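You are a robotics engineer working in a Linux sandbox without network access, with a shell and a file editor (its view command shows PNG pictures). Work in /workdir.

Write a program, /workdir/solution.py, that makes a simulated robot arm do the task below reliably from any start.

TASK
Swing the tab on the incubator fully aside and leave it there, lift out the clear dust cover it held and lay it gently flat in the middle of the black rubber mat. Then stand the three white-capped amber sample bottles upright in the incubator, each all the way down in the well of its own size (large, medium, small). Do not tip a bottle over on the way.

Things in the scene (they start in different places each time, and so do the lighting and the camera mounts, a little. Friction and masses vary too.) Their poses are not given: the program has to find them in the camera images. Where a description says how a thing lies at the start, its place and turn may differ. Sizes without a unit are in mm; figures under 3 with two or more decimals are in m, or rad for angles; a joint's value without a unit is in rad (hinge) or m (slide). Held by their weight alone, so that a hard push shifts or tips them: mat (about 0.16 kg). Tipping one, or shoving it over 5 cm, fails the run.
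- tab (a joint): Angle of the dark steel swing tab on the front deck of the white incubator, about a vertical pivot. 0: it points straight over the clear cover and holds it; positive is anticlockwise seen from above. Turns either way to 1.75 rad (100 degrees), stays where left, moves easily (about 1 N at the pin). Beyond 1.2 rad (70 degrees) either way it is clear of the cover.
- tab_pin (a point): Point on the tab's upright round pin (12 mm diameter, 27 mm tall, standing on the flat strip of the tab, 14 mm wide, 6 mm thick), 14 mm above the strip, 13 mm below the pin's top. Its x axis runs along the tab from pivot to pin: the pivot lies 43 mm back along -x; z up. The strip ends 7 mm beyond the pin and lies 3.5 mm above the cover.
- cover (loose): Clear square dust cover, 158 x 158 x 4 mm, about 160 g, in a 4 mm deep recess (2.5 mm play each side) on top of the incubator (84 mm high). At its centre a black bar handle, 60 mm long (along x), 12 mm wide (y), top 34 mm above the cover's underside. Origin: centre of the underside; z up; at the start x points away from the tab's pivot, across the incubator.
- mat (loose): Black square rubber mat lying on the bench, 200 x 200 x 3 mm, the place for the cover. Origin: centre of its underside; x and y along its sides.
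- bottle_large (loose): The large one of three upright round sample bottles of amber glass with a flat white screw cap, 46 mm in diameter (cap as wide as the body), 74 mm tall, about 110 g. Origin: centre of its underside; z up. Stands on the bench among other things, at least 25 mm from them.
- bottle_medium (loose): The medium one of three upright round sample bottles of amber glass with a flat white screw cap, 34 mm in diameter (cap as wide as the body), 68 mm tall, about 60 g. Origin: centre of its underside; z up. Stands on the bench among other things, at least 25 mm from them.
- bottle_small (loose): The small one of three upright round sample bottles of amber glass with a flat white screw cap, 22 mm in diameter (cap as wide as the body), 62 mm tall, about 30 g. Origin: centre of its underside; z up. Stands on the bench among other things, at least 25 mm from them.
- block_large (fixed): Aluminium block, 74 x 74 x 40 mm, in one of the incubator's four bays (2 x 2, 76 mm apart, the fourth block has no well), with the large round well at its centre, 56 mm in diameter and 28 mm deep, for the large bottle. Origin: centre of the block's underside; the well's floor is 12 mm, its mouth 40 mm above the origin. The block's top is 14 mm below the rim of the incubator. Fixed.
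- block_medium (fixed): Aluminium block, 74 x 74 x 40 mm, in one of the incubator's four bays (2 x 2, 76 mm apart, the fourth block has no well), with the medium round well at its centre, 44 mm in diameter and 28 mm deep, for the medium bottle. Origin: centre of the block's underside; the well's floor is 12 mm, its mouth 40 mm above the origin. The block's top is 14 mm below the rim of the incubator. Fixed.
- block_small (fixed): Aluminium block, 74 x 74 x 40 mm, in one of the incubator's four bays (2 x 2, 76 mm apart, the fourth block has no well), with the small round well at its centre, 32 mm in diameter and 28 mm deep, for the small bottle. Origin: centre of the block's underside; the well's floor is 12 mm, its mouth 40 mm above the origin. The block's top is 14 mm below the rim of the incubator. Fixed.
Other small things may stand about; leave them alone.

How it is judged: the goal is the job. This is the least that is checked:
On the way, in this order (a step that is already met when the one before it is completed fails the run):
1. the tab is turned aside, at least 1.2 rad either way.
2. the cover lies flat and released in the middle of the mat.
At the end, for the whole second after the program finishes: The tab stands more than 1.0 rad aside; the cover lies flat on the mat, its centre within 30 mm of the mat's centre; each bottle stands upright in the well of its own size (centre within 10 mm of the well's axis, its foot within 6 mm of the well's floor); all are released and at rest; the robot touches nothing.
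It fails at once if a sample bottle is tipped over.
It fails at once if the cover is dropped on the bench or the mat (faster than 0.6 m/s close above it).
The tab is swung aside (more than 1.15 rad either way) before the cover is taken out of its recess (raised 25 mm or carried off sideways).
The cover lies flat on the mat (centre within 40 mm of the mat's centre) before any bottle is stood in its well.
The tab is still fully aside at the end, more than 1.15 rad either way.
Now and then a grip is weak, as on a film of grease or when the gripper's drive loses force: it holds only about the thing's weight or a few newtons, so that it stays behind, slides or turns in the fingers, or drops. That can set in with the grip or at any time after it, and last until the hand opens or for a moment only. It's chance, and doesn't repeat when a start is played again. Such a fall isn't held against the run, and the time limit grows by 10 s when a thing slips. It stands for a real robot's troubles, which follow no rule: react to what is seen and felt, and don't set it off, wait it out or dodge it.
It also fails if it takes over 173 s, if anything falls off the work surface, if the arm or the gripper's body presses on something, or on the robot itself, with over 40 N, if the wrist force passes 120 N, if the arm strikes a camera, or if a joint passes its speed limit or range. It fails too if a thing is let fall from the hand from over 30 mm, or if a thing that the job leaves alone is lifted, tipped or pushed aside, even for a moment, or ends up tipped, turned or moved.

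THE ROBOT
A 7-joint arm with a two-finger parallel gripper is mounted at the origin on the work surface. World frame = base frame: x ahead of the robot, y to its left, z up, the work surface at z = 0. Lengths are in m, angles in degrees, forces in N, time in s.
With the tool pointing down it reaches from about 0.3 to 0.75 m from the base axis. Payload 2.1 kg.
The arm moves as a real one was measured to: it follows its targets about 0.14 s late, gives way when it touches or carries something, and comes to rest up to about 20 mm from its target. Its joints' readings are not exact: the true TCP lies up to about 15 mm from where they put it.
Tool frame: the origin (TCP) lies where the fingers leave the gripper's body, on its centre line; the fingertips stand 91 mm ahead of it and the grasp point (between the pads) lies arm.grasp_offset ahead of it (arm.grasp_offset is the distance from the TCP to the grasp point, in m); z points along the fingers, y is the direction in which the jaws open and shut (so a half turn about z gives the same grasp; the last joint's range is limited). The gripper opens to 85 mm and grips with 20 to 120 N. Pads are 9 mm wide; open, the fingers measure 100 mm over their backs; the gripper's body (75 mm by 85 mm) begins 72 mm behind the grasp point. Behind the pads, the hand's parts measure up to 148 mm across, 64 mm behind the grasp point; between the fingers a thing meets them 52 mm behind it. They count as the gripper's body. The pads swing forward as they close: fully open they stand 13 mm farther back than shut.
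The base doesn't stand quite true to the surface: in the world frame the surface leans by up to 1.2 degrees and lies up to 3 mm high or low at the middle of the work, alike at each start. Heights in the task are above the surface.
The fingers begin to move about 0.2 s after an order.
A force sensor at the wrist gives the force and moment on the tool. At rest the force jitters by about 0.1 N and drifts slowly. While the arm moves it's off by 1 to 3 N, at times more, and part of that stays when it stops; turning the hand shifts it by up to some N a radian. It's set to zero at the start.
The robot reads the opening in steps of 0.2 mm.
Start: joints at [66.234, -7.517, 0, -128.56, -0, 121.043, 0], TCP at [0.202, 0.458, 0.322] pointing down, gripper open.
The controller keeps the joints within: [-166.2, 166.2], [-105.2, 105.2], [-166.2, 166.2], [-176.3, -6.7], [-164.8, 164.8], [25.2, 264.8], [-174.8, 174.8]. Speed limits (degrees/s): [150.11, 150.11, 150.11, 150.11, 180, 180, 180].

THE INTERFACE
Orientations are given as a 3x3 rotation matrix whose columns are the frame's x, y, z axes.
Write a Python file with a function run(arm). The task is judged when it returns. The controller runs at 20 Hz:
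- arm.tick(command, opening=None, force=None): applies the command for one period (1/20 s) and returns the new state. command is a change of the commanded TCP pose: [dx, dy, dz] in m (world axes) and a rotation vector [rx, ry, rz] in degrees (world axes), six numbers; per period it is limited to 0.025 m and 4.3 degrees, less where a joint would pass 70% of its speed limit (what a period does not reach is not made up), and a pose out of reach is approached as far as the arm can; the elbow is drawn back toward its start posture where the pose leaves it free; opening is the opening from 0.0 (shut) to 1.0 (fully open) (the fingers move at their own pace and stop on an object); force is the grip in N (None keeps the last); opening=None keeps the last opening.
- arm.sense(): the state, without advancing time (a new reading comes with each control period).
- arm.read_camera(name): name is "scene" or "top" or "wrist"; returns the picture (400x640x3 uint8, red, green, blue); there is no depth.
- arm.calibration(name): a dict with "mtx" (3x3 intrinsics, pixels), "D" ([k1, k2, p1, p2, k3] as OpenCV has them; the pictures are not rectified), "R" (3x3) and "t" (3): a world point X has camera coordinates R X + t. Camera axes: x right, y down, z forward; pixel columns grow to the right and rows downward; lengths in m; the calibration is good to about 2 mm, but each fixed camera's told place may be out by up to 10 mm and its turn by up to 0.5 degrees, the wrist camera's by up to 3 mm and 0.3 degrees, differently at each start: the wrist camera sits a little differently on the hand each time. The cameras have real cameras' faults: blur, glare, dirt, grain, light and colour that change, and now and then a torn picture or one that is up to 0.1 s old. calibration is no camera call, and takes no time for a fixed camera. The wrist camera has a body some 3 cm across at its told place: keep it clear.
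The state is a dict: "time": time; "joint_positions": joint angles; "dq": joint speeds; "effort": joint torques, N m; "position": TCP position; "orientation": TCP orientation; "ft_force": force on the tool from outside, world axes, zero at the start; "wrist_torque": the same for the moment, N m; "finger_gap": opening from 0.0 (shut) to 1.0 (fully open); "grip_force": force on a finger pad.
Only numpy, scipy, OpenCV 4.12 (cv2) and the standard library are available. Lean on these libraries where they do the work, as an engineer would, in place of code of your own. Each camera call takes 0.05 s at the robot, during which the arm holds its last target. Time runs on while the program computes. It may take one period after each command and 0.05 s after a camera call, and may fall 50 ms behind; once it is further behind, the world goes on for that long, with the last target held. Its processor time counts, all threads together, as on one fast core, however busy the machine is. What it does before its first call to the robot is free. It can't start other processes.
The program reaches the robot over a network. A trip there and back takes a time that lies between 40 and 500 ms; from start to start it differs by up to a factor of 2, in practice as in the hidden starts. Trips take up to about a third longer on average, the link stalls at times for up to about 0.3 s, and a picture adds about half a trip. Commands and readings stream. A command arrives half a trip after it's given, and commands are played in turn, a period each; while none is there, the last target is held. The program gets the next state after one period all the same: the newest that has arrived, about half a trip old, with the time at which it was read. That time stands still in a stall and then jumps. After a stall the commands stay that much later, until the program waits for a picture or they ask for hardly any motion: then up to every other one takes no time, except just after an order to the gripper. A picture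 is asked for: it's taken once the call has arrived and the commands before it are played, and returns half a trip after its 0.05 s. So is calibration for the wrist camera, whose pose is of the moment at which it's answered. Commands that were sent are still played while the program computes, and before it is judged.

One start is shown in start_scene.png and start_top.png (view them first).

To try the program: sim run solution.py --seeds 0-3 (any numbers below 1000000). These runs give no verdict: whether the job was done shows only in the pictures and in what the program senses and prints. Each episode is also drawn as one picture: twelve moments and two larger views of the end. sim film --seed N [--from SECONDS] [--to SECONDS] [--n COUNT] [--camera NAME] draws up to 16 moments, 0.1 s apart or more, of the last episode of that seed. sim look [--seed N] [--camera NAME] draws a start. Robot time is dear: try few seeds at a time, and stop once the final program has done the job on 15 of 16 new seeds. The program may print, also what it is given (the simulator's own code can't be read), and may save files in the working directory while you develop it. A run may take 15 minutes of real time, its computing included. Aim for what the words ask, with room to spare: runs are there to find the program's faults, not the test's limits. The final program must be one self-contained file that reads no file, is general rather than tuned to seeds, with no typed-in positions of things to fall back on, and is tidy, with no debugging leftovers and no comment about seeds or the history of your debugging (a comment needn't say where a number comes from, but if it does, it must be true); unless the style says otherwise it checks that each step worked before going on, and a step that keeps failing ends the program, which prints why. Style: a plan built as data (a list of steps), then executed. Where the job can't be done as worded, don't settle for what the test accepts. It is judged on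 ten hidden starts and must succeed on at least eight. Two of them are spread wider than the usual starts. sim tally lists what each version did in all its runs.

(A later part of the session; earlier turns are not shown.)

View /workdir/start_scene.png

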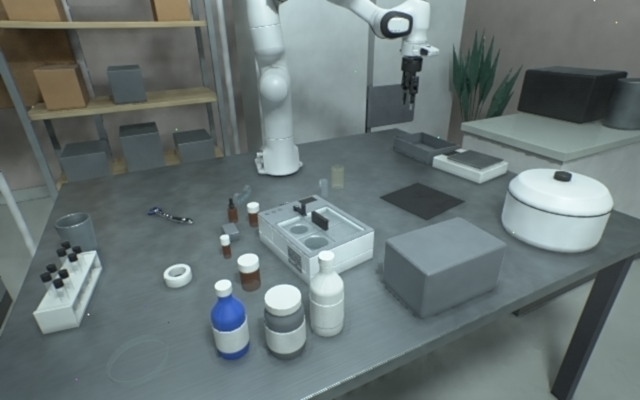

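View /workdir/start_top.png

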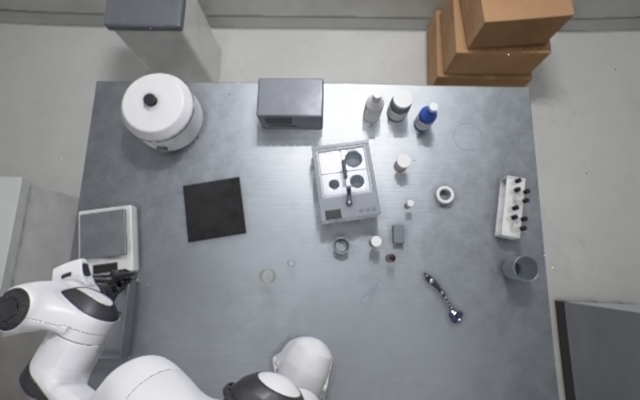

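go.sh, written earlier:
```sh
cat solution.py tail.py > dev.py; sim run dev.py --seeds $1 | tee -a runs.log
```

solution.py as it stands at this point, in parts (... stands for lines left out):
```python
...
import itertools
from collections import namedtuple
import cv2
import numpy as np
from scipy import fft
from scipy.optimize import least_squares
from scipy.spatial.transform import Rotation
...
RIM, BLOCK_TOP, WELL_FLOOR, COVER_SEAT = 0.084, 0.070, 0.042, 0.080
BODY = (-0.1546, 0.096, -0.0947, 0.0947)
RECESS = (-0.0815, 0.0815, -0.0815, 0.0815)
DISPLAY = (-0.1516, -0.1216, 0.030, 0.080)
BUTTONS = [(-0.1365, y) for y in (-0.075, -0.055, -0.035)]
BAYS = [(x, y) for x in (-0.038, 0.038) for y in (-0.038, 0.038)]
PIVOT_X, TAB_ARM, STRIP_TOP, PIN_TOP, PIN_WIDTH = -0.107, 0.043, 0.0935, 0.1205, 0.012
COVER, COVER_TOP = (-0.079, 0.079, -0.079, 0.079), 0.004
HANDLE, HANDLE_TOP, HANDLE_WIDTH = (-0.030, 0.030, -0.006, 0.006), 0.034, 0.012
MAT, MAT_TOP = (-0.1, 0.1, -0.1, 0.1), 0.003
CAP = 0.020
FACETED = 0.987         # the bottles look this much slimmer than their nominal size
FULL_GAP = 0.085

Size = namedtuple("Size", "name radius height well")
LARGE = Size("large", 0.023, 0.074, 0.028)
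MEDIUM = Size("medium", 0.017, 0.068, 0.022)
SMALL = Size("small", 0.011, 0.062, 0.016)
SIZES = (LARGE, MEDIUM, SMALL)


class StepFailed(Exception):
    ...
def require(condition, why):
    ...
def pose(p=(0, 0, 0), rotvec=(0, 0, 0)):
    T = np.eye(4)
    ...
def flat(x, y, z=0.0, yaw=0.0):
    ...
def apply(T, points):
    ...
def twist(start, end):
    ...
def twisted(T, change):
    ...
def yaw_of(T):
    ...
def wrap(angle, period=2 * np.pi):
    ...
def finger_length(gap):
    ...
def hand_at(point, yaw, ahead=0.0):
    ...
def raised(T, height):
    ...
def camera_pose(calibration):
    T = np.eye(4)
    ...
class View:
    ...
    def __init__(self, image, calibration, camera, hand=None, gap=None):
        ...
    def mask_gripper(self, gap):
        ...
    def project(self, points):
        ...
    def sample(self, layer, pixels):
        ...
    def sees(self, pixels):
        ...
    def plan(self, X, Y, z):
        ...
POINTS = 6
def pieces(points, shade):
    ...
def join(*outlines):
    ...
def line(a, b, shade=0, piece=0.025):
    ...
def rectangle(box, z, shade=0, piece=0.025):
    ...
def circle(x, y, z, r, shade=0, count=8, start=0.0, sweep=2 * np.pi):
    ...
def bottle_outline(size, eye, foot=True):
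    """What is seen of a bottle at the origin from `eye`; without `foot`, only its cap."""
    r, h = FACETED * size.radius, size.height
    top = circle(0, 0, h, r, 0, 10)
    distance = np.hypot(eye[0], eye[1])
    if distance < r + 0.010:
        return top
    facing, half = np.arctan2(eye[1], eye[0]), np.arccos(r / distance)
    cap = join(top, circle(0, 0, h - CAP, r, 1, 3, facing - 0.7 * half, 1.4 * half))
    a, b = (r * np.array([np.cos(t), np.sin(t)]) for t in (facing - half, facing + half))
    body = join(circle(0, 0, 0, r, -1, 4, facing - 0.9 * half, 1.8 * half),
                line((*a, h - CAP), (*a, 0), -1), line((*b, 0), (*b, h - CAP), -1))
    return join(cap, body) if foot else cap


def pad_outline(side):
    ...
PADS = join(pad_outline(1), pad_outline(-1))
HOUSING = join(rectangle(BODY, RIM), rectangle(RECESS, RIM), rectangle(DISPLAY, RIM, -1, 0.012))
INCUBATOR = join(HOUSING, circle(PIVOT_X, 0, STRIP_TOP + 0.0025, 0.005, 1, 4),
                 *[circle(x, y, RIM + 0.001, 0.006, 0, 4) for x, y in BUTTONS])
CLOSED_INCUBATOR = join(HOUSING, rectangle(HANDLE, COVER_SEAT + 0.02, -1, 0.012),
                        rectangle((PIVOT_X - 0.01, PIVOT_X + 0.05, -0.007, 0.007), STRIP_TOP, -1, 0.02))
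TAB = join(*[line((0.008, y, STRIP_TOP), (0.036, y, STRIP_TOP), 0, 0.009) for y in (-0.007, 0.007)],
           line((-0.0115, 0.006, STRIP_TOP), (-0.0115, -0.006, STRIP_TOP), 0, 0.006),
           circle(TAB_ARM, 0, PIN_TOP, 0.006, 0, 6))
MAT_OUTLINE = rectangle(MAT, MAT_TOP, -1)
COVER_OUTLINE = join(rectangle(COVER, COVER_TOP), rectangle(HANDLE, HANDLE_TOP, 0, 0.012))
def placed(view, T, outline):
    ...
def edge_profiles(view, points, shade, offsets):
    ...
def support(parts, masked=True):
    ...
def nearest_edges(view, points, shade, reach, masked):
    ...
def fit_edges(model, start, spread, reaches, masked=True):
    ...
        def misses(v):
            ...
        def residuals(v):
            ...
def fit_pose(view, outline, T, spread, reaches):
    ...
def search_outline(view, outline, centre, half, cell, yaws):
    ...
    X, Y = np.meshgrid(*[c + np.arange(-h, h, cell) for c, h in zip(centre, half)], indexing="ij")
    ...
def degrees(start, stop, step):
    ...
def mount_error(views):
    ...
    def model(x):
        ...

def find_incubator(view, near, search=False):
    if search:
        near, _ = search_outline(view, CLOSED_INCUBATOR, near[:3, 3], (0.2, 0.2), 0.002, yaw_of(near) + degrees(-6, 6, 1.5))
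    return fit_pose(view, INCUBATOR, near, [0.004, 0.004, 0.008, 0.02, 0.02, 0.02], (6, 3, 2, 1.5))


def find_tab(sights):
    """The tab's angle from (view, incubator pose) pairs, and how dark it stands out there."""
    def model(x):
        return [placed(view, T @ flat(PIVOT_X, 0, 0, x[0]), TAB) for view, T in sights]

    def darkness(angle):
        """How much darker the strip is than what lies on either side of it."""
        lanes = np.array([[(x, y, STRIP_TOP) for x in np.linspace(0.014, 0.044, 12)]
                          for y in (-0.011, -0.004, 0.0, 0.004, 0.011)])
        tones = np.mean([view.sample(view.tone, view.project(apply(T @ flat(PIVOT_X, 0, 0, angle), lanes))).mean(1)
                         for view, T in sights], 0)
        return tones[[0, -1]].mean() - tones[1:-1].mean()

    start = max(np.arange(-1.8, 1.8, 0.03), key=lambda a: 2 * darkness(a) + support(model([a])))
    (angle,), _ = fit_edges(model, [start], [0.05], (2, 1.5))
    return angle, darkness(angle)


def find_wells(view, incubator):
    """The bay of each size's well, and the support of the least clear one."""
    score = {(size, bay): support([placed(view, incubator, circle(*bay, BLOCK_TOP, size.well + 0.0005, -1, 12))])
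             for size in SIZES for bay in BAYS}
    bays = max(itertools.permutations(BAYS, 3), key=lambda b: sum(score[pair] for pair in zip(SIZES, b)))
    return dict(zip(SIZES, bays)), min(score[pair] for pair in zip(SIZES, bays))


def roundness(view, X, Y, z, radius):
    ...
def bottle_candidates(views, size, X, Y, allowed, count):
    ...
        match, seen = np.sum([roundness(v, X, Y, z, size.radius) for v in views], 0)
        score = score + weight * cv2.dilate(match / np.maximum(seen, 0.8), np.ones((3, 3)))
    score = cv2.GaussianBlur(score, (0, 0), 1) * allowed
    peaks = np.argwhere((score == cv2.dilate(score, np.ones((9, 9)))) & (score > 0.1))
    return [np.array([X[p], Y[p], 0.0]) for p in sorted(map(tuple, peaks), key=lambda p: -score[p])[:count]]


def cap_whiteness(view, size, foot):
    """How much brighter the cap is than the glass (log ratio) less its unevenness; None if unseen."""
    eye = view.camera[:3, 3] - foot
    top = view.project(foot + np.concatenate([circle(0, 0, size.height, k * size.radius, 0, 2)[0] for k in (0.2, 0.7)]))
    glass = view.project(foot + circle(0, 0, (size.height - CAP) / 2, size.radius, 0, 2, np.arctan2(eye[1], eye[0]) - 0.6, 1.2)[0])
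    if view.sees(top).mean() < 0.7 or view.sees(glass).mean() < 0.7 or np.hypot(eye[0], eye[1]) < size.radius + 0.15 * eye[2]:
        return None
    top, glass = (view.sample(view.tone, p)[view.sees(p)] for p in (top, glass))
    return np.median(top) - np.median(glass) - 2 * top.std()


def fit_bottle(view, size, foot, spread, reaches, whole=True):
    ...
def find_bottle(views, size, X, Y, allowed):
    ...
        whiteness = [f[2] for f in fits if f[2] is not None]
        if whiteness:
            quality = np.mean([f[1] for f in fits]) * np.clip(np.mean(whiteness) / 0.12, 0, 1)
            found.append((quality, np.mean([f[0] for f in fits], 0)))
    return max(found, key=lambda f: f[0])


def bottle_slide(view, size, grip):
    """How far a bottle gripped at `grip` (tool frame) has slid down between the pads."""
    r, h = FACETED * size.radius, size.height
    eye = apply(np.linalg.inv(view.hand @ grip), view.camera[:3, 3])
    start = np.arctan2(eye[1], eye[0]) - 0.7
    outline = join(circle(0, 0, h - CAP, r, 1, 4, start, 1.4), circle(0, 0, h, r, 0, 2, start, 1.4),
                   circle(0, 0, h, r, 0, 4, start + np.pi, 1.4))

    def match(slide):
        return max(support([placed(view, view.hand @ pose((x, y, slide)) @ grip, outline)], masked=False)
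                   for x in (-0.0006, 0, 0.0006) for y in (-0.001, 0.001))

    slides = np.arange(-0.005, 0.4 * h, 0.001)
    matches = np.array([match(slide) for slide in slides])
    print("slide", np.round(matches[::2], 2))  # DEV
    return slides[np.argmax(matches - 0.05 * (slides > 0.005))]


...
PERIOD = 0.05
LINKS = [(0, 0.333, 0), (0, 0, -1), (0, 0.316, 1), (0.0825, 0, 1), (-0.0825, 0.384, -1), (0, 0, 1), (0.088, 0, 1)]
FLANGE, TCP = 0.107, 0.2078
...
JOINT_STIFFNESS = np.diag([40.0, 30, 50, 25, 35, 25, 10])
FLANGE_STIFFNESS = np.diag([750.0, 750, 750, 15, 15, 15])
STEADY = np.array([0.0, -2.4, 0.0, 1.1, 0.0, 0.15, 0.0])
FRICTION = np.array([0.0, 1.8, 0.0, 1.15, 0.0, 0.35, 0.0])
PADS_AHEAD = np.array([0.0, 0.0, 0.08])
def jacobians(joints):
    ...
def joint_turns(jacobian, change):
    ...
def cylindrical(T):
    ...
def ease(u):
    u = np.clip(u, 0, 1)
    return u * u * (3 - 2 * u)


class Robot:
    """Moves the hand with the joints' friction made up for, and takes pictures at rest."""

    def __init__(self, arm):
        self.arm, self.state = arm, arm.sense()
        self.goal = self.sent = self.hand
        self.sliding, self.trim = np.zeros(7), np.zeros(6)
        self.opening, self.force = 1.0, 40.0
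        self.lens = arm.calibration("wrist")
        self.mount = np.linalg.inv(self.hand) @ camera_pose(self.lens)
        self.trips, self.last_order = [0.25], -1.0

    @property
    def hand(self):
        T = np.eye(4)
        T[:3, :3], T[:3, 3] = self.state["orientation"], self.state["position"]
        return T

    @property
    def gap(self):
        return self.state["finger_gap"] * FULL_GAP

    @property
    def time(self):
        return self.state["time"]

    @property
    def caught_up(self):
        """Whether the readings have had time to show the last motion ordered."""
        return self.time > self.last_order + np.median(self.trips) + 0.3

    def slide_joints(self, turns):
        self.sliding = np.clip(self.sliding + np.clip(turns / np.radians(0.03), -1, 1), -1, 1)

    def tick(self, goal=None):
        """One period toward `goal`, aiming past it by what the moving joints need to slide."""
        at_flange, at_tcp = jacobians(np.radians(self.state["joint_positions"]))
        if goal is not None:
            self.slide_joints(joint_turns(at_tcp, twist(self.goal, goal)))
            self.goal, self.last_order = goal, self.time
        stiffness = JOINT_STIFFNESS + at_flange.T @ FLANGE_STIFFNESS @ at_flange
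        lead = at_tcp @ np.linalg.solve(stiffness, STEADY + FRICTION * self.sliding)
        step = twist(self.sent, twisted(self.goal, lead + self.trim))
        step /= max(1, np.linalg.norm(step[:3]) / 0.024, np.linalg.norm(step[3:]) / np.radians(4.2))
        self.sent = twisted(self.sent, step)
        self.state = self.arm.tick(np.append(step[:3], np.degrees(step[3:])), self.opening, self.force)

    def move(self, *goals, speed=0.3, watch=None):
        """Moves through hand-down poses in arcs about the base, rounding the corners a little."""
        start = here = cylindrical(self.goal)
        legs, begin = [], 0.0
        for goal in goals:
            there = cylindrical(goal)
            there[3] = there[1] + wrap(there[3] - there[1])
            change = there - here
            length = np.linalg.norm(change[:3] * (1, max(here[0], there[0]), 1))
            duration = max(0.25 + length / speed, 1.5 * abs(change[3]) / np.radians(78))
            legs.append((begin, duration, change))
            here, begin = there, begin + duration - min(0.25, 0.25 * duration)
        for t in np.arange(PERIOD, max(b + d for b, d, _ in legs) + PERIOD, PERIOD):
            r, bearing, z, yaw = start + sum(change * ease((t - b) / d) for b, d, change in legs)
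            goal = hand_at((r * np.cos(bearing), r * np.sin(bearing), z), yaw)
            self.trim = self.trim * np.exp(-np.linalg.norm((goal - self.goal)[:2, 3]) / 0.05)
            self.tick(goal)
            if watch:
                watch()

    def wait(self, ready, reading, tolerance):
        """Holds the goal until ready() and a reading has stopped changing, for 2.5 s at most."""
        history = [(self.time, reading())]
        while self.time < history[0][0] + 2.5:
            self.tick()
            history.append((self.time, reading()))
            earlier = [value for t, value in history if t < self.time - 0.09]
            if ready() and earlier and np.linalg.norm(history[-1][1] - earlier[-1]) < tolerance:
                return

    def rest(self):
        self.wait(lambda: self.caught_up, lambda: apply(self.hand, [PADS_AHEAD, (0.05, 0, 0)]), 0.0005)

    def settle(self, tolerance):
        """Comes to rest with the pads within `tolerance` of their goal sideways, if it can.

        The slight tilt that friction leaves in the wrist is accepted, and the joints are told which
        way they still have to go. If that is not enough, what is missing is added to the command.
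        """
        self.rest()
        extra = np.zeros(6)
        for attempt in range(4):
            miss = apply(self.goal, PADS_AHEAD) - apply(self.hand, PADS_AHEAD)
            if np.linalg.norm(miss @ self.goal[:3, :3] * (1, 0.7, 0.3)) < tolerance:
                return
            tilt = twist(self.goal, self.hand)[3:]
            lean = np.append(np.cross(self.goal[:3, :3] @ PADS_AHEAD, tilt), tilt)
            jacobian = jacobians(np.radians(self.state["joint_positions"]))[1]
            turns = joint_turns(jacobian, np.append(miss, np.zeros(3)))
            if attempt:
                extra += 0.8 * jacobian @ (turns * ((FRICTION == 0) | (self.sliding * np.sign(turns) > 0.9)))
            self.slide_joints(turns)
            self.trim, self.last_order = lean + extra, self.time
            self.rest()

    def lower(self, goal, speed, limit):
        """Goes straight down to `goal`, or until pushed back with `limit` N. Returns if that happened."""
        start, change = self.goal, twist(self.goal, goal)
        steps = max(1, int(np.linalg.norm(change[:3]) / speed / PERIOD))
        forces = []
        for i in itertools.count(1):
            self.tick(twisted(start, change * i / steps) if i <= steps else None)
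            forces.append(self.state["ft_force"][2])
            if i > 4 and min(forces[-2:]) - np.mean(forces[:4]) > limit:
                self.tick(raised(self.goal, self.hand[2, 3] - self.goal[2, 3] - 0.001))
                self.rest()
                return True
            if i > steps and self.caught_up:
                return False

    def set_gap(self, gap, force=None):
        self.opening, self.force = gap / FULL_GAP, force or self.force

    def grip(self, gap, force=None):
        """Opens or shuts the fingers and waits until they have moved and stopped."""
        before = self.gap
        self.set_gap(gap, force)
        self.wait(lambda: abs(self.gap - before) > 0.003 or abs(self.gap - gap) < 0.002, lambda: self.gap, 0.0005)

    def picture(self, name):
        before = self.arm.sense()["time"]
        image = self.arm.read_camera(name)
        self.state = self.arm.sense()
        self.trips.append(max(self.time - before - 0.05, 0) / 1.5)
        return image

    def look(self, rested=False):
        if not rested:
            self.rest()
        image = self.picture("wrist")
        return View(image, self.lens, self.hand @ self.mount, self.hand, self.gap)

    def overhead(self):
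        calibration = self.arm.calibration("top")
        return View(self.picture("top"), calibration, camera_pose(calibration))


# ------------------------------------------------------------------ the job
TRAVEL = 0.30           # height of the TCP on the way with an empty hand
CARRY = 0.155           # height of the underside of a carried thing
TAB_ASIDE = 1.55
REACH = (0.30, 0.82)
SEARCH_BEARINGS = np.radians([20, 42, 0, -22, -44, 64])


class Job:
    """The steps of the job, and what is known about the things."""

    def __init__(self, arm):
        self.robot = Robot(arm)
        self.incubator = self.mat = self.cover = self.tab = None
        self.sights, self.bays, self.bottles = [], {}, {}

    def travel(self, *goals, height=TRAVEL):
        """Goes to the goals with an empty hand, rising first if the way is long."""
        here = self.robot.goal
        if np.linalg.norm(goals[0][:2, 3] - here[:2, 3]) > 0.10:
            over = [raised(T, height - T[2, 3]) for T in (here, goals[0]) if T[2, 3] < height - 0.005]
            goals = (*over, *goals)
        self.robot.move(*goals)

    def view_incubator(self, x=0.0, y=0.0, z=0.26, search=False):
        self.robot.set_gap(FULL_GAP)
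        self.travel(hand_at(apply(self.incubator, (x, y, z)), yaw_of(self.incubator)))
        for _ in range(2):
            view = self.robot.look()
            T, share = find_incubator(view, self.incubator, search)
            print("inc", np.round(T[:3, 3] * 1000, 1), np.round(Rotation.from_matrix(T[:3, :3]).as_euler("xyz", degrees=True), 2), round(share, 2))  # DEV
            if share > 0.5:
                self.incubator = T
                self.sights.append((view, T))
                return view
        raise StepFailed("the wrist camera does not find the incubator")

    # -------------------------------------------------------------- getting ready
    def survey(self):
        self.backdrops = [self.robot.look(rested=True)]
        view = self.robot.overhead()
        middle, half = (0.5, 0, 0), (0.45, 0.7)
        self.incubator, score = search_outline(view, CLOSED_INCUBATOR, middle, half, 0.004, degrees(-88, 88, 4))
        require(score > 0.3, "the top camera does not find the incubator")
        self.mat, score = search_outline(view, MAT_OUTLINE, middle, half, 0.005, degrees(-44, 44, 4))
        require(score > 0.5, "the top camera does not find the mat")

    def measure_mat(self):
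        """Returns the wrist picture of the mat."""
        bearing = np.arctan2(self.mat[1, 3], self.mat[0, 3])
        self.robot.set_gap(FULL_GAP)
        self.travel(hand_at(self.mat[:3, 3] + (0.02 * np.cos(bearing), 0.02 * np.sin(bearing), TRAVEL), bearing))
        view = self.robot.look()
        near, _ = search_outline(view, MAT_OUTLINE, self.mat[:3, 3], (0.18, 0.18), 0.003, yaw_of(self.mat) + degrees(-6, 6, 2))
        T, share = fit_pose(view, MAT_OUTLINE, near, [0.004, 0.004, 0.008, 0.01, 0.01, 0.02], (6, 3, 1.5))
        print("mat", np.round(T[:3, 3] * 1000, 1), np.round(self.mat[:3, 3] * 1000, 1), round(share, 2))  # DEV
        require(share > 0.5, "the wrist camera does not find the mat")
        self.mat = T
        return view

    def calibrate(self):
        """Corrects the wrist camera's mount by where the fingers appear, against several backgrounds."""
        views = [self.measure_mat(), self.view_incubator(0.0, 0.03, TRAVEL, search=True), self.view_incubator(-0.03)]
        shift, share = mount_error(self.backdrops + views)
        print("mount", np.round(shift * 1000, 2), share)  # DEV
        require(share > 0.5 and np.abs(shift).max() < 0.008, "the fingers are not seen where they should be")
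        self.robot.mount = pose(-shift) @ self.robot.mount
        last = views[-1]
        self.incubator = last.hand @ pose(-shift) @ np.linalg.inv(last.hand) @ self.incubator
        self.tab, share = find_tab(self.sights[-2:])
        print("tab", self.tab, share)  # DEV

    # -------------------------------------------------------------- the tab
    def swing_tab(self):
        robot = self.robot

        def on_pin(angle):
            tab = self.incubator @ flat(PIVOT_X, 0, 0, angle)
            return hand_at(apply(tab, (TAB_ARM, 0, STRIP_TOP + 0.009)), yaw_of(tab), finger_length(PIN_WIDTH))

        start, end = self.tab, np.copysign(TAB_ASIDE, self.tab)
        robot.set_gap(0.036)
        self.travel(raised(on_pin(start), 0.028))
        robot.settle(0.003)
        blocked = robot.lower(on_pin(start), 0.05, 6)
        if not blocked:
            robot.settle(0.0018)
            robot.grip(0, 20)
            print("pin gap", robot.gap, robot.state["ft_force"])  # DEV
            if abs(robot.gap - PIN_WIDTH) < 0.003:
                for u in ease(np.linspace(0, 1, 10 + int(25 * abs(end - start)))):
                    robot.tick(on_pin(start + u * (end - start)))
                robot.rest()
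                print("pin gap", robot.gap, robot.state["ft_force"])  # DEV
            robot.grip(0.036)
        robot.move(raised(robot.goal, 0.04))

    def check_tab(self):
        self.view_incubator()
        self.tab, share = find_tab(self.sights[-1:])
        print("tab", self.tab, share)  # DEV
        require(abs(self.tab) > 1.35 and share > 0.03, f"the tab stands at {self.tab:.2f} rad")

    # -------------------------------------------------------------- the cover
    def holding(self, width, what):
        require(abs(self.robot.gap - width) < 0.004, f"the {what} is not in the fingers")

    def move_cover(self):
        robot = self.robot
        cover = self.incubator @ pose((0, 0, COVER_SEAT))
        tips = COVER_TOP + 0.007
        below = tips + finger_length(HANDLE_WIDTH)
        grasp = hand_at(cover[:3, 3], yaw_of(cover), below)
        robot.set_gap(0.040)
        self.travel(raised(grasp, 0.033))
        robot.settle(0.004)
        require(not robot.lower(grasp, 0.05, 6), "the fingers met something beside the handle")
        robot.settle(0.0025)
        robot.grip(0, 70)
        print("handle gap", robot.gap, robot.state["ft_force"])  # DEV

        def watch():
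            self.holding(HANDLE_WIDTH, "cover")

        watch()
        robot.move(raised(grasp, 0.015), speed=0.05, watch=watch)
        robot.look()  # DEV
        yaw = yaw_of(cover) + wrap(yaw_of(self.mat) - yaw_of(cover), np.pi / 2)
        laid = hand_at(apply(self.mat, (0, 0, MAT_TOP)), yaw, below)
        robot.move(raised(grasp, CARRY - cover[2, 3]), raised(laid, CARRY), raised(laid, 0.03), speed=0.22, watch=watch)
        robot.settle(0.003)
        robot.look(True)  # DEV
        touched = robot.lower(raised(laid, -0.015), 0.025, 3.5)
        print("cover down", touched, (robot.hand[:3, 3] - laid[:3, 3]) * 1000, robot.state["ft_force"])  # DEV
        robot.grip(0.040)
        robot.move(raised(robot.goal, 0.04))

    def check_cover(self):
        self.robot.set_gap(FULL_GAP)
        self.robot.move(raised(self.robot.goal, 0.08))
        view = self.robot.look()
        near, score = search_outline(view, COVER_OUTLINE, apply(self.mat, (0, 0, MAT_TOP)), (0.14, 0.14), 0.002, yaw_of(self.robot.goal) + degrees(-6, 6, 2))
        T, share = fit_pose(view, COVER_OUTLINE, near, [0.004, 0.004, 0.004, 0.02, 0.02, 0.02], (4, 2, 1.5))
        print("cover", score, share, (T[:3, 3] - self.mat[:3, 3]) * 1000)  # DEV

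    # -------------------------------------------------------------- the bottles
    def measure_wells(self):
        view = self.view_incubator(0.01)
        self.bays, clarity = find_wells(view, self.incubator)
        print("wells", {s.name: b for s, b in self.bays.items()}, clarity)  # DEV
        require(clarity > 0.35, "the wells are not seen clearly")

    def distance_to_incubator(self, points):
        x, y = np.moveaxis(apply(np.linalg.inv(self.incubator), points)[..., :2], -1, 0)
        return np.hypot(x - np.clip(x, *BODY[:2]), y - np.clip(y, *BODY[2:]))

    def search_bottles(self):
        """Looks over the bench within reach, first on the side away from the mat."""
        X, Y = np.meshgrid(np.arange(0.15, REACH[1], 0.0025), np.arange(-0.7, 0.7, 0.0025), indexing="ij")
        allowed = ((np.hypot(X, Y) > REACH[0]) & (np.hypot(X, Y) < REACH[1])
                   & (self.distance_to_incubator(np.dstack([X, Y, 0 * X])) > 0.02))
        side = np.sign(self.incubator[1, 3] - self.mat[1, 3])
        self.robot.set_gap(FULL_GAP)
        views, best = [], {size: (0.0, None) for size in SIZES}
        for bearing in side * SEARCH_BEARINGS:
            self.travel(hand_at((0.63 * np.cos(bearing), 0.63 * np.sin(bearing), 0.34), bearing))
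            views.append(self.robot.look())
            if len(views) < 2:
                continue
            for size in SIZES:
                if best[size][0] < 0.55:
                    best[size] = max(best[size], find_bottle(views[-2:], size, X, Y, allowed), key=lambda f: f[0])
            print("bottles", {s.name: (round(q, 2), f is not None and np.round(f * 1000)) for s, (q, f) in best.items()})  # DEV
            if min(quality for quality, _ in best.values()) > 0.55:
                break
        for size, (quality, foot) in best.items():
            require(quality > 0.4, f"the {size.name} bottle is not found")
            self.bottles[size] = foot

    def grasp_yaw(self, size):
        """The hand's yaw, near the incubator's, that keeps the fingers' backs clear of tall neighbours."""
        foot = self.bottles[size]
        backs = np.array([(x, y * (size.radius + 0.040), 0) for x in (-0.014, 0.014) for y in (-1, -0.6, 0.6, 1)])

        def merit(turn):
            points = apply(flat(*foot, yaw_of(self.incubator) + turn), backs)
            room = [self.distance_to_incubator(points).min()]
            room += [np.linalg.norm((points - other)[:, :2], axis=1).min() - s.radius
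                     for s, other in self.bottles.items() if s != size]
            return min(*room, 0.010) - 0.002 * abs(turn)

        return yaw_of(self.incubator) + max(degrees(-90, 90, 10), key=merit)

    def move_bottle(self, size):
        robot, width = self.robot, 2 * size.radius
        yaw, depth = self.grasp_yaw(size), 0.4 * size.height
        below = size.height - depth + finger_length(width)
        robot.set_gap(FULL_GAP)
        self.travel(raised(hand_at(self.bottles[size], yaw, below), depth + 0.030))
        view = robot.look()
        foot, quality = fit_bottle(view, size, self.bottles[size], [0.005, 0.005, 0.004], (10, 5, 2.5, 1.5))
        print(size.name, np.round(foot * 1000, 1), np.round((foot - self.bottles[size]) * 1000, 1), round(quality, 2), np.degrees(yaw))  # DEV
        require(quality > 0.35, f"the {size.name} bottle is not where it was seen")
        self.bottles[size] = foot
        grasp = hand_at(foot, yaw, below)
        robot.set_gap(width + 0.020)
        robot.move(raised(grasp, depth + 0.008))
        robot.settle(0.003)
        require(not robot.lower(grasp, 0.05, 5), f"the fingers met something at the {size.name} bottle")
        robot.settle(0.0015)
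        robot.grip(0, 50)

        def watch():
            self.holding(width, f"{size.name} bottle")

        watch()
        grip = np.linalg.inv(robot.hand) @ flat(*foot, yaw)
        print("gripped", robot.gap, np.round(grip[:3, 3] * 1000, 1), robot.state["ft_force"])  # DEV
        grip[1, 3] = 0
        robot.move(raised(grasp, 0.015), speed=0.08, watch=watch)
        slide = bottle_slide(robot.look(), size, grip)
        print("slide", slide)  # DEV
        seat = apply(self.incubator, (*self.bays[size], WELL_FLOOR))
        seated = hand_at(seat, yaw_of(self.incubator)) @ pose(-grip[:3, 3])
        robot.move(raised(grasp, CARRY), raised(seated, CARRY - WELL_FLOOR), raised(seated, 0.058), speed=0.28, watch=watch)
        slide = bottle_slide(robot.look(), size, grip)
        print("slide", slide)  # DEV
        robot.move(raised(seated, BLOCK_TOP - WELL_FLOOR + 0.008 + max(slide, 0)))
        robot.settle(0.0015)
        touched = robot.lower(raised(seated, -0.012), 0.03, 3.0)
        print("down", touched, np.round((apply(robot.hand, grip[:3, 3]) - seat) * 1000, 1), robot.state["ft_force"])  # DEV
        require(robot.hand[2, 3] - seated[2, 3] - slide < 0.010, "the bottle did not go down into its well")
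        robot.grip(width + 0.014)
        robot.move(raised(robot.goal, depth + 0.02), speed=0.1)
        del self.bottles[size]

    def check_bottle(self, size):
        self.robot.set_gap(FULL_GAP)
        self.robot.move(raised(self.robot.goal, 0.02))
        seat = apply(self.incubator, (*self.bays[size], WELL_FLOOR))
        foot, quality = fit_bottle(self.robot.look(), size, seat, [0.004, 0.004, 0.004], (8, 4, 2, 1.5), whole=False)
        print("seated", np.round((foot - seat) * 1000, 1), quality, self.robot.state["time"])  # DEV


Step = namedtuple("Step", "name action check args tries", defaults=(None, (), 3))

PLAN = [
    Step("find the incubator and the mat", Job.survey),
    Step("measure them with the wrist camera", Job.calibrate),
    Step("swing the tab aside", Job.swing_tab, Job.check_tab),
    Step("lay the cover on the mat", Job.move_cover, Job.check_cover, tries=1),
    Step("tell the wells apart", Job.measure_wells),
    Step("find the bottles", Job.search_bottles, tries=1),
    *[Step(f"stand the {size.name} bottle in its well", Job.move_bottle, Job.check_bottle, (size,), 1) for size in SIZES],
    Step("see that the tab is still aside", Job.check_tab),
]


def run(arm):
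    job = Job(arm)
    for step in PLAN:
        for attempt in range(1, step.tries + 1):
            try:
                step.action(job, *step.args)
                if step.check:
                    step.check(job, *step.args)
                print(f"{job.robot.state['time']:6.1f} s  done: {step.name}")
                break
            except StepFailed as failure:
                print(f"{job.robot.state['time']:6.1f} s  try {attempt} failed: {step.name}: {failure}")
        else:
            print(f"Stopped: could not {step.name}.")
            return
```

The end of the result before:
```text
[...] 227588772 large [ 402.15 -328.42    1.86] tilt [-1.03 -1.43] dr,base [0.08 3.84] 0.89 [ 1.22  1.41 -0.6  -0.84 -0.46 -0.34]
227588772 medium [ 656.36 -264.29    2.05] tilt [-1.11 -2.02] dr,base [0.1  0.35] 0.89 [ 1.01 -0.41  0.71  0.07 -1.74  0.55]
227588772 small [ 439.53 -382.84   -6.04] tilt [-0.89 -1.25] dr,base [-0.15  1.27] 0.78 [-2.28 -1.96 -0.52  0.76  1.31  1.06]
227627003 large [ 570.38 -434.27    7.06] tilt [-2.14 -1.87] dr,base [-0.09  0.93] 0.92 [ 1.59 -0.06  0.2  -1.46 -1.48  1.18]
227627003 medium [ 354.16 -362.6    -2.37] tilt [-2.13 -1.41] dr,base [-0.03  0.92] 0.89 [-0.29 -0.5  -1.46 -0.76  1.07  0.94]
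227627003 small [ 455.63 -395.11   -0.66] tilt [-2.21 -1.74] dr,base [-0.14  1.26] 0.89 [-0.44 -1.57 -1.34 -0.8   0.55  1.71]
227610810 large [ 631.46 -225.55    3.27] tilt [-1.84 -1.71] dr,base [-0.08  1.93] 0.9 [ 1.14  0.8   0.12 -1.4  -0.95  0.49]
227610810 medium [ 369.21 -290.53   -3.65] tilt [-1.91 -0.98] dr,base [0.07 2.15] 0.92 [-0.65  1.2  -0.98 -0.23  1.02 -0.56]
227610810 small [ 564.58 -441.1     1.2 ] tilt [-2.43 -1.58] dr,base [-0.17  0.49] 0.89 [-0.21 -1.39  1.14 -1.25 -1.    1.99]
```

```bash
cd /workdir; python - <<'E'
s=open('solution.py').read()
def between(a,b,new):
    global s
    i=s.index(a); j=s.index(b,i); s=s[:i]+new+s[j:]
between('def find_tab','def find_wells','''def find_tab(sights):
    """The tab's angle from (view, incubator pose) pairs, and its support."""
    def model(x):
        return [placed(view, T @ flat(PIVOT_X, 0, 0, x[0]), TAB) for view, T in sights]

    start = max(np.arange(-1.8, 1.8, 0.02), key=lambda angle: support(model([angle])))
    x, _ = fit_edges(model, [start], [0.03], (1.5,))
    return x[0], support(model(x))


''')
s=s.replace('''    body = join(circle(0, 0, 0, r, -1''','''    body = join(circle(0, 0, 0.0015, r, -1''')
between('def cap_whiteness','def bottle_slide','''def cap_whiteness(view, size, bottle):
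    """How much brighter the cap is than the glass (log ratio) less its unevenness; None if unseen."""
    eye = apply(np.linalg.inv(bottle), view.camera[:3, 3])
    top = np.concatenate([circle(0, 0, size.height, k * size.radius, 0, 2)[0] for k in (0.2, 0.7)])
    glass = circle(0, 0, (size.height - CAP) / 2, size.radius, 0, 2, np.arctan2(eye[1], eye[0]) - 0.6, 1.2)[0]
    parts = [view.project(apply(bottle, points)) for points in (top, glass)]
    if min(view.sees(p).mean() for p in parts) < 0.7 or np.hypot(eye[0], eye[1]) < size.radius + 0.15 * eye[2]:
        return None
    top, glass = (view.sample(view.tone, p)[view.sees(p)] for p in parts)
    return np.median(top) - np.median(glass) - 2 * top.std()


def fit_bottle(view, size, near, spread, reaches, foot=True):
    """The pose of a bottle close to the pose `near`, and how well it fits from 0 to 1."""
    outline = bottle_outline(size, apply(np.linalg.inv(near), view.camera[:3, 3]), foot)

    def at(x):
        return near @ pose(x[:3] + (0, 0, size.height), (x[3], x[4], 0)) @ pose((0, 0, -size.height))

    x, share = fit_edges(lambda x: [placed(view, at(x), outline)], np.zeros(5), [spread] * 3 + [0.015] * 2, reaches)
    return at(x), (share + support([placed(view, at(x), outline)])) / 2


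def find_bottle(views, size, X, Y, allowed, upright):
    """The best standing bottle of this size on the grid, as (quality, pose); `upright` has the bench's lean."""
    found = [(0.0, None)]
    for place in bottle_candidates(views, size, X, Y, allowed, 10):
        near, fits = pose(place) @ upright, []
        for view in views:
            if view.sees(view.project(place + circle(0, 0, size.height, size.radius)[0])).mean() > 0.7:
                bottle, quality = fit_bottle(view, size, near, 0.0035, (3.5, 1.5))
                fits.append((bottle[:3, 3], quality, cap_whiteness(view, size, bottle)))
        whiteness = [f[2] for f in fits if f[2] is not None]
        if whiteness:
            quality = np.mean([f[1] for f in fits]) * np.clip(np.mean(whiteness) / 0.12, 0, 1)
            found.append((quality, pose(np.mean([f[0] for f in fits], 0)) @ upright))
    print("  ", size.name, np.sort([f[0] for f in found])[::-1][:4])  # DEV
    return max(found, key=lambda f: f[0])


''')
s=s.replace('slides = np.arange(-0.005, 0.4 * h, 0.001)','slides = np.arange(-0.006, GRIP_SHARE * h, 0.001)').replace('    print("slide", np.round(matches[::2], 2))  # DEV\n','    print("slide", slides[np.argmax(matches)].round(3), matches.max().round(2), matches[slides > 0.008].max().round(2))  # DEV\n')
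s=s.replace('FULL_GAP = 0.085\n','FULL_GAP = 0.085\nGRIP_SHARE = 0.4        # the upper part of a bottle that goes between the pads\n')
between('    def search_bottles','Step = namedtuple','''    def search_bottles(self):
        """Looks over the bench within reach, first on the side away from the mat."""
        X, Y = np.meshgrid(np.arange(0.15, REACH[1], 0.0025), np.arange(-0.7, 0.7, 0.0025), indexing="ij")
        allowed = ((np.hypot(X, Y) > REACH[0]) & (np.hypot(X, Y) < REACH[1])
                   & (self.distance_to_incubator(np.dstack([X, Y, 0 * X])) > 0.02))
        side = np.sign(self.incubator[1, 3] - self.mat[1, 3])
        upright = pose(-self.incubator[:3, 3]) @ self.incubator
        self.robot.set_gap(FULL_GAP)
        views, best = [], {size: (0.0, None) for size in SIZES}
        for bearing in side * SEARCH_BEARINGS:
            self.travel(hand_at((0.63 * np.cos(bearing), 0.63 * np.sin(bearing), 0.34), bearing))
            views.append(self.robot.look())
            if len(views) < 2:
                continue
            for size in SIZES:
                if best[size][0] < 0.6:
                    best[size] = max(best[size], find_bottle(views[-2:], size, X, Y, allowed, upright), key=lambda f: f[0])
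            if min(quality for quality, _ in best.values()) > 0.6:
                break
        for size, (quality, bottle) in best.items():
            require(quality > 0.45, f"the {size.name} bottle is not found")
            self.bottles[size] = bottle

    def grasp_yaw(self, size):
        """The hand's yaw, near the incubator's, that keeps the fingers' backs clear of tall neighbours."""
        foot = self.bottles[size][:3, 3]
        backs = np.array([(x, y * (size.radius + 0.040), 0) for x in (-0.014, 0.014) for y in (-1, -0.6, 0.6, 1)])

        def merit(turn):
            points = apply(flat(*foot, yaw_of(self.incubator) + turn), backs)
            room = [self.distance_to_incubator(points).min()]
            room += [np.linalg.norm(points[:, :2] - other[:2, 3], axis=1).min() - s.radius
                     for s, other in self.bottles.items() if s != size]
            return min(*room, 0.010) - 0.002 * abs(turn)

        return yaw_of(self.incubator) + max(degrees(-90, 90, 10), key=merit)

    def seat(self, size):
        return self.incubator @ pose((*self.bays[size], WELL_FLOOR))

    def keep_bottle(self, size):
        self.holding(2 * size.radius, f"{size.name} bottle")

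    def pick_bottle(self, size):
        robot, width = self.robot, 2 * size.radius
        yaw, depth = self.grasp_yaw(size), GRIP_SHARE * size.height

        def grasp():
            return hand_at(apply(self.bottles[size], (0, 0, size.height - depth)), yaw, finger_length(width))

        robot.set_gap(width + 0.022)
        self.travel(raised(grasp(), depth + 0.016))
        view = robot.look()
        starts = [pose((x, y, 0)) @ self.bottles[size] for x in (-0.004, 0.004) for y in (-0.004, 0.004)]
        near, _ = max((fit_bottle(view, size, T, 0.005, (8, 4)) for T in starts), key=lambda fit: fit[1])
        bottle, quality = fit_bottle(view, size, near, 0.005, (3, 1.5))
        print(size.name, np.round(bottle[:3, 3] * 1000, 1), np.round((bottle - self.bottles[size])[:3, 3] * 1000, 1), np.degrees(bottle[:2, 2]), round(quality, 2), np.degrees(yaw))  # DEV
        require(quality > 0.45, f"the {size.name} bottle is not where it was seen")
        self.bottles[size] = bottle
        robot.move(raised(grasp(), depth + 0.008))
        robot.settle(0.003)
        require(not robot.lower(grasp(), 0.05, 5), f"the fingers met something at the {size.name} bottle")
        robot.settle(0.0015)
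        seen = np.linalg.inv(robot.hand) @ bottle
        robot.grip(0, 50)
        self.keep_bottle(size)
        print("gripped", round(robot.gap * 1000, 1), np.round(seen[:3, 3] * 1000, 1), np.round((np.linalg.inv(robot.hand) @ bottle)[:3, 3] * 1000, 1))  # DEV
        seen = (seen + np.linalg.inv(robot.hand) @ bottle) / 2
        self.grip = pose((seen[0, 3], 0, seen[2, 3]), (0, np.arctan2(seen[0, 2], seen[2, 2]), 0))
        robot.move(raised(grasp(), 0.015), speed=0.08, watch=lambda: self.keep_bottle(size))
        require(bottle_slide(robot.look(), size, self.grip) < 0.006, f"the {size.name} bottle slides in the fingers")

    def seated(self, size):
        """The hand's pose with the held bottle's foot in the middle of its well's floor."""
        return hand_at(self.seat(size)[:3, 3], yaw_of(self.incubator)) @ pose(-self.grip[:3, 3])

    def carry_bottle(self, size):
        robot, seated = self.robot, self.seated(size)
        lift = CARRY - apply(robot.goal, self.grip[:3, 3])[2]
        robot.move(raised(robot.goal, lift), raised(seated, CARRY - WELL_FLOOR), raised(seated, 0.060),
                   speed=0.28, watch=lambda: self.keep_bottle(size))

    def insert_bottle(self, size):
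        robot, seated = self.robot, self.seated(size)
        slide = max(bottle_slide(robot.look(), size, self.grip), 0)
        self.keep_bottle(size)
        robot.move(raised(seated, BLOCK_TOP - WELL_FLOOR + 0.008 + slide))
        robot.settle(0.0018)
        touched = robot.lower(raised(seated, -0.012), 0.03, 3.0)
        print("down", touched, np.round((apply(robot.hand, self.grip[:3, 3]) - self.seat(size)[:3, 3]) * 1000, 1), robot.state["ft_force"])  # DEV
        height = robot.hand[2, 3] - seated[2, 3]
        if height > 0.010:
            height -= bottle_slide(robot.look(), size, self.grip)
        require(height < 0.010, f"the {size.name} bottle does not go down into its well")
        robot.grip(2 * size.radius + 0.014)
        robot.move(raised(seated, GRIP_SHARE * size.height + 0.012), speed=0.1)

    def check_bottle(self, size):
        robot, seat = self.robot, self.seat(size)
        robot.set_gap(FULL_GAP)
        robot.move(raised(robot.goal, 0.015))
        bottle, quality = fit_bottle(robot.look(), size, seat, 0.004, (8, 4, 2, 1.5), foot=False)
        miss = (bottle - seat)[:3, 3]
        print("seated", np.round(miss * 1000, 1), quality)  # DEV
        require(quality > 0.45 and np.linalg.norm(miss[:2]) < 0.009 and abs(miss[2]) < 0.012,
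                f"the {size.name} bottle is not seen standing in its well")
        del self.bottles[size]

    def recover_bottle(self, size):
        robot = self.robot
        robot.rest()
        robot.look()  # DEV
        foot = self.bottles[size][:3, 3]
        if robot.opening == 0 and abs(robot.gap - 2 * size.radius) < 0.004:
            back = hand_at(foot, self.grasp_yaw(size)) @ pose(-self.grip[:3, 3])
            if np.linalg.norm((robot.goal - back)[:2, 3]) > 0.02:
                robot.move(raised(robot.goal, back[2, 3] + CARRY - robot.goal[2, 3]), raised(back, CARRY), raised(back, 0.035))
            robot.lower(raised(back, -0.006), 0.03, 3.0)
        robot.grip(2 * size.radius + 0.022)
        robot.move(raised(robot.goal, 0.04))
        robot.look()  # DEV


''')
between('Step = namedtuple','        else:\n            print(f"Stopped','''Step = namedtuple("Step", "name actions args recover", defaults=((), None))
TRIES = 3

PLAN = [
    Step("find the incubator and the mat", [Job.survey, Job.calibrate]),
    Step("swing the tab aside", [Job.swing_tab, Job.check_tab]),
    Step("lay the cover on the mat", [Job.move_cover, Job.check_cover], recover=Job.recover_cover),
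    Step("tell the wells apart", [Job.measure_wells]),
    Step("find the bottles", [Job.search_bottles]),
    *[Step(f"stand the {size.name} bottle in its well",
           [Job.pick_bottle, Job.carry_bottle, Job.insert_bottle, Job.check_bottle], (size,), Job.recover_bottle)
      for size in SIZES],
    Step("see that the tab is still aside", [Job.check_tab]),
]


def run(arm):
    job = Job(arm)
    for step in PLAN:
        for attempt in range(TRIES):
            try:
                if attempt and step.recover:
                    step.recover(job, *step.args)
                for action in step.actions:
                    action(job, *step.args)
                print(f"{job.robot.time:6.1f} s  done: {step.name}")
                break
            except StepFailed as failure:
                print(f"{job.robot.time:6.1f} s  failed to {step.name}: {failure}")
''')
s=s.replace('''    # -------------------------------------------------------------- the bottles
''','''    def recover_cover(self):
        self.robot.look()
        self.robot.grip(0.04)
        self.robot.move(raised(self.robot.goal, 0.04))
        self.robot.look()

    # -------------------------------------------------------------- the bottles
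''')
s=s.replace('abs(self.tab) > 1.35 and share > 0.03','abs(self.tab) > 1.35 and share > 0.35')
open('solution.py','w').write(s)
E
bash go.sh 10-13
```

```text
seed 10: ran (97.79 s, 2.55 s of it while the program computed)
  peaks (forces smoothed over 0.04 s; joint_speed as a share of its limit): {'wrist_N': 9.27, 'joint_speed': 0.41}
  printed:
    mat [437.4 281.4  -6.6] [425. 275.   0.] 1.0
    inc [618.1 -26.1   0.6] [-0.29 -0.39 -8.34] 0.78
    inc [616.1 -27.8  -1. ] [-1.13  0.63 -8.3 ] 0.81
    mount [ 0.89  2.53 -0.98] 0.875
    tab -0.10608334965964356 0.7788873782765834
       7.3 s  done: find the incubator and the mat
    pin gap 0.010600117096018736 [-0.38  0.32  0.86]
    pin gap 0.010600117096018736 [ 0.56 -1.51 -1.92]
    inc [615.9 -25.4  -1.3] [-0.76  0.48 -8.29] 0.77
    tab -1.5051933640130886 0.7675905904001306
      18.6 s  done: swing the tab aside
    handle gap 0.009328103044496487 [0.06 0.51 1.45]
    cover down True [-0.87 -1.83 -3.31] [-2.43 -1.48  3.94]
    cover 0.6713319 1.0 [-1.52 -1.67  4.73]
      33.7 s  done: lay the cover on the mat
    inc [617.8 -24.4  -0.1] [-0.74 -1.   -8.24] 0.79
    wells {'large': (-0.038, -0.038), 'medium': (-0.038, 0.038), 'small': (0.038, 0.038)} 0.8719709047000651
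      36.7 s  done: tell the wells apart
       large [0.81 0.   0.   0.  ]
       medium [0.84 0.39 0.21 0.  ]
       small [0.75 0.4  0.   0.  ]
      41.0 s  done: find the bottles
    large [ 308.6 -349.1    2.2] [1.7 0.3 3. ] [-1.8   2.26] 0.73 -8.23761078305507
    gripped 44.1 [  2.5   1.5 132.4] [  1.4   1.  133.3]
    slide -0.001 0.63 0.32
    slide -0.001 0.73 0.3
    down True [ 1.7 -1.3 -0.8] [-0.21  0.67  3.03]
    seated [-0.6 -1.4  1.1] 0.852228864314359
      59.6 s  done: stand the large bottle in its well
    medium [ 385.1 -303.4    0.6] [2.1 0.8 3.9] [-1.73  2.12] 0.82 -8.23761078305507
    gripped 32.0 [  2.7   0.7 130.1] [  1.4   0.5 130.8]
    slide -0.001 0.68 0.31
    slide -0.002 0.78 0.24
    down True [ 1.6 -0.9 -1.5] [0.03 0.46 3.56]
    seated [ 1.5 -2.2 -1.9] 0.8431746825498583
      75.2 s  done: stand the medium bottle in its well
    small [ 407.6 -417.6    1.3] [2.5 2.9 4.6] [-1.74  2.45] 0.76 -8.23761078305507
    gripped 19.5 [ -0.1   2.2 127.8] [ -1.5   2.6 128.5]
    slide 0.001 0.67 0.31
    slide -0.001 0.73 0.3
    down True [ 1.1 -3.4 -4.1] [-0.12 -0.14  3.  ]
    seated [-0.3 -4.1 -2.5] 0.8036862798899977
      94.9 s  done: stand the small bottle in its well
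    inc [616.8 -25.2  -0.5] [-0.52 -0.11 -8.41] 0.81
    tab -1.4984248099747532 0.7670707240185507
      96.3 s  done: see that the tab is still aside
    saved r/228148985.pkl
seed 11: ran (124.93 s, 4.18 s of it while the program computed)
  peaks (forces smoothed over 0.04 s; joint_speed as a share of its limit): {'wrist_N': 8.12, 'joint_speed': 0.4}
  printed:
    mat [548.3 394.6  -5.9] [520. 385.   0.] 1.0
    inc [570.9 -45.5  -0. ] [  0.28  -0.16 -11.09] 0.87
    inc [572.  -47.8   3.5] [ -0.63  -1.4  -11.09] 0.87
    mount [ 1.48 -0.32 -1.65] 0.9375
    tab -0.1266494176436392 0.778216411778925
       8.4 s  done: find the incubator and the mat
    pin gap 0.010600117096018736 [-0.35  0.22  0.94]
    pin gap 0.010600117096018736 [-0.43 -0.5  -0.74]
    inc [570.7 -47.8   1.8] [ -0.27  -1.45 -11.18] 0.9
    tab -1.5177331803456096 0.7038414020431976
      19.8 s  done: swing the tab aside
    handle gap 0.009116100702576114 [-0.59  0.6   3.  ]
    cover down True [-1.29 -1.31  0.14] [-1.68 -0.98  3.16]
    cover 0.7292951 0.9705882352941176 [-1.06 -0.69  4.5 ]
      35.7 s  done: lay the cover on the mat
    inc [569.6 -46.5  -0.8] [ -0.3   -0.55 -10.95] 0.86
    wells {'large': (0.038, -0.038), 'medium': (-0.038, 0.038), 'small': (0.038, 0.038)} 0.8496398931256196
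      39.1 s  done: tell the wells apart
       large [0.89 0.43 0.41 0.23]
       medium [0.37 0.18 0.   0.  ]
       small [0.74 0.4  0.31 0.  ]
       medium [0.31 0.18 0.   0.  ]
       medium [0.31 0.3  0.   0.  ]
       medium [0.23 0.   0.   0.  ]
       medium [0.32 0.   0.   0.  ]
      59.7 s  failed to find the bottles: the medium bottle is not found
       large [0.89 0.3  0.19 0.04]
       medium [0.81 0.37 0.36 0.26]
       small [0.78 0.41 0.33 0.05]
      65.7 s  done: find the bottles
    large [ 446.9 -368.4    4.8] [-0.  -0.4  3.3] [-2.08  1.78] 0.81 -10.949750136086363
    gripped 44.1 [  1.3   1.  132. ] [ -0.    0.3 133.4]
    slide -0.001 0.76 0.21
    slide -0.001 0.69 0.22
    down True [ 2.2 -1.4  1.3] [-1.1   0.51  3.95]
    seated [ 1.6 -2.3  1.8] 0.8379432301706822
      84.0 s  done: stand the large bottle in its well
    medium [ 387.8 -213.2   -3.1] [ 2.  -0.6 -0.6] [-1.91  1.25] 0.85 -10.949750136086363
    gripped 32.0 [  2.3  -0.1 130.6] [  1.2  -0.2 131.3]
    slide -0.001 0.73 0.24
    slide -0.002 0.81 0.23
    down True [ 1.6  0.4 -3.1] [-1.1   0.45  3.62]
    seated [ 1.7  0.3 -4.9] 0.8461698563351179
     101.7 s  done: stand the medium bottle in its well
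    small [ 505.  -339.7    0.8] [0.1 1.5 4.3] [-2.34  1.37] 0.81 -10.949750136086363
    gripped 19.5 [  0.6   1.3 127.3] [ -0.3   2.  128. ]
    slide -0.001 0.73 0.25
    slide -0.002 0.74 0.23
    down True [-0.1 -1.9 -3.8] [-2.93  0.97  4.35]
    seated [-0.6 -2.  -5.6] 0.8284071306602536
     121.7 s  done: stand the small bottle in its well
    inc [570.7 -47.6   1.8] [ -0.12  -1.37 -11.18] 0.87
    tab -1.4875564025164238 0.7310305608799625
     123.4 s  done: see that the tab is still aside
    saved r/228221742.pkl
seed 12: ran (105.13 s, 2.23 s of it while the program computed)
  peaks (forces smoothed over 0.04 s; joint_speed as a share of its limit): {'wrist_N': 7.62, 'joint_speed': 0.4}
  printed:
    mat [498.9 379.6  -3.6] [490. 380.   0.] 1.0
    inc [635.8 -72.8   6.6] [-1.57 -0.96 -7.8 ] 0.91
    inc [635.8 -74.    7.1] [-1.36 -0.98 -7.78] 0.9
    mount [-1.47  0.9  -4.09] 0.84375
    tab 0.06918246189706981 0.7615912023771176
       8.3 s  done: find the incubator and the mat
    pin gap 0.010600117096018736 [-0.7   0.67  1.64]
    pin gap 0.010600117096018736 [-1.47  0.64 -0.45]
    inc [637.2 -73.1   3. ] [-1.02 -0.93 -7.88] 0.85
    tab 1.5553506634426235 0.7510263486720811
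      19.7 s  done: swing the tab aside
    handle gap 0.009116100702576114 [-0.66  0.73  1.39]
    cover down True [-1.4  -0.69 -3.91] [-1.93 -1.05  3.61]
    cover 0.64877313 0.9705882352941176 [-1.09 -1.54  2.36]
      36.2 s  done: lay the cover on the mat
    inc [636.8 -72.3   2.1] [-0.79 -0.57 -7.94] 0.81
    wells {'large': (0.038, 0.038), 'medium': (-0.038, 0.038), 'small': (0.038, -0.038)} 0.8737269958067855
      40.2 s  done: tell the wells apart
       large [0.82 0.   0.   0.  ]
       medium [0.81 0.4  0.37 0.32]
       small [0.79 0.53 0.51 0.32]
      45.0 s  done: find the bottles
    large [ 614.8 -258.7    5.7] [-1.7  1.5  4.2] [-2.18  1.61] 0.73 -7.943878059457488
    gripped 44.1 [  1.9   2.1 130.7] [  0.3   1.6 132.7]
    slide -0.001 0.72 0.4
    slide -0.002 0.79 0.4
    down True [ 0.9 -1.7  0.1] [-0.9   0.46  3.03]
    seated [-0.4 -2.9 -0.4] 0.8684560588748416
      63.6 s  done: stand the large bottle in its well
    medium [ 491.6 -447.     5.6] [-0.7  4.3  6.8] [-1.39  2.01] 0.83 -7.943878059457488
    gripped 32.0 [  0.4   1.9 129.1] [ -1.    2.2 131.2]
    slide -0.002 0.76 0.44
    slide -0.001 0.76 0.32
    down True [ 1.5 -1.6 -3.4] [-0.71  0.58  2.97]
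    seated [ 0.3 -3.8 -4.3] 0.7751825336056848
      83.4 s  done: stand the medium bottle in its well
    small [ 315.6 -345.4   -3.3] [ 4.6 -0.5  1.4] [-1.31  1.24] 0.85 -7.943878059457488
    gripped 19.7 [  2.   1. 128.] [  0.9   1.  128.4]
    slide 0.0 0.76 0.36
    slide 0.0 0.81 0.3
    down True [-0.3 -3.  -5.2] [-1.16  0.58  2.83]
    seated [-1.6 -3.3 -4.9] 0.6999893434929444
     102.0 s  done: stand the small bottle in its well
    inc [637.3 -73.3   3.1] [-1.06 -0.93 -7.84] 0.9
    tab 1.5566069201507065 0.7437144886572934
     103.7 s  done: see that the tab is still aside
    saved r/228157396.pkl
seed 13: ran (97.32 s, 2.43 s of it while the program computed)
  peaks (forces smoothed over 0.04 s; joint_speed as a share of its limit): {'wrist_N': 7.37, 'joint_speed': 0.39}
  printed:
    mat [523.2 322.2  -3.5] [520. 325.   0.] 1.0
    inc [572.6 -84.3   4.5] [-1.17 -0.12 -5.56] 0.84
    inc [573.  -85.2   5.9] [-0.97 -0.58 -5.65] 0.89
    mount [-0.6  -0.9  -3.76] 0.984375
    tab -0.24370604394611659 0.7451132778460127
       7.7 s  done: find the incubator and the mat
    pin gap 0.010600117096018736 [0.02 0.68 0.77]
    pin gap 0.010600117096018736 [ 1.71 -1.33 -1.74]
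    inc [573.6 -86.6   2.2] [-1.3  -0.64 -5.59] 0.88
    tab -1.4691690652980547 0.7480305312982898
      18.7 s  done: swing the tab aside
    handle gap 0.009116100702576114 [1.39 0.95 0.33]
    cover down True [-1.41 -1.03 -2.08] [-0.81 -0.91  3.36]
    cover 0.6298909 0.9411764705882353 [-1.57 -0.44  2.68]
      34.6 s  done: lay the cover on the mat
    inc [573.  -85.9   0.7] [-1.31 -0.07 -5.48] 0.89
    wells {'large': (0.038, -0.038), 'medium': (0.038, 0.038), 'small': (-0.038, -0.038)} 0.8671694167426786
      37.7 s  done: tell the wells apart
       large [0.85 0.3  0.27 0.  ]
       medium [0.83 0.4  0.37 0.33]
       small [0.84 0.3  0.28 0.  ]
      42.1 s  done: find the bottles
    large [ 660.6 -294.2    7.1] [-3.1  0.4  3.7] [-1.73  2.  ] 0.75 -5.482913289221475
    gripped 44.1 [  1.1   3.7 130.5] [ -0.5   3.  132.3]
    slide -0.001 0.72 0.27
    slide -0.001 0.76 0.23
    down True [ 1.5 -0.3  0.9] [0.71 0.95 3.  ]
    seated [ 0.9 -2.9  0.7] 0.7942670676664816
      60.5 s  done: stand the large bottle in its well
    medium [ 469.7 -298.6    2. ] [0.6 0.  7.3] [-1.49  1.44] 0.69 -5.482913289221475
    gripped 32.0 [  1.8   1.1 129.5] [  0.5   1.2 130.2]
    slide 0.001 0.74 0.28
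    slide -0.001 0.73 0.3
    down True [ 1.7 -0.6 -0.5] [0.3  1.   3.04]
    seated [ 1.2 -1.8 -1.6] 0.8447347896005252
      76.4 s  done: stand the medium bottle in its well
    small [ 512.3 -353.1    1.2] [-0.1  0.9  4.7] [-1.5   2.35] 0.76 -5.482913289221475
    gripped 19.5 [ -0.    1.7 127.6] [ -1.3   2.5 128.3]
    slide 0.0 0.75 0.4
    slide -0.003 0.77 0.45
    down True [ 0.3  0.2 -5.3] [0.03 1.02 3.05]
    seated [-0.5 -0.3 -7.6] 0.8849726087524465
      94.3 s  done: stand the small bottle in its well
    inc [572.8 -86.9   1. ] [-1.6   0.04 -5.5 ] 0.92
    tab -1.487671686776842 0.7644480242993416
      95.8 s  done: see that the tab is still aside
    saved r/228142723.pkl
seed 10 drawn, picture: /workdir/pics/film_14_10.png
seed 11 drawn, picture: /workdir/pics/film_14_11.png
seed 12 drawn, picture: /workdir/pics/film_14_12.png
seed 13 drawn, picture: /workdir/pics/film_14_13.png
4 run
```

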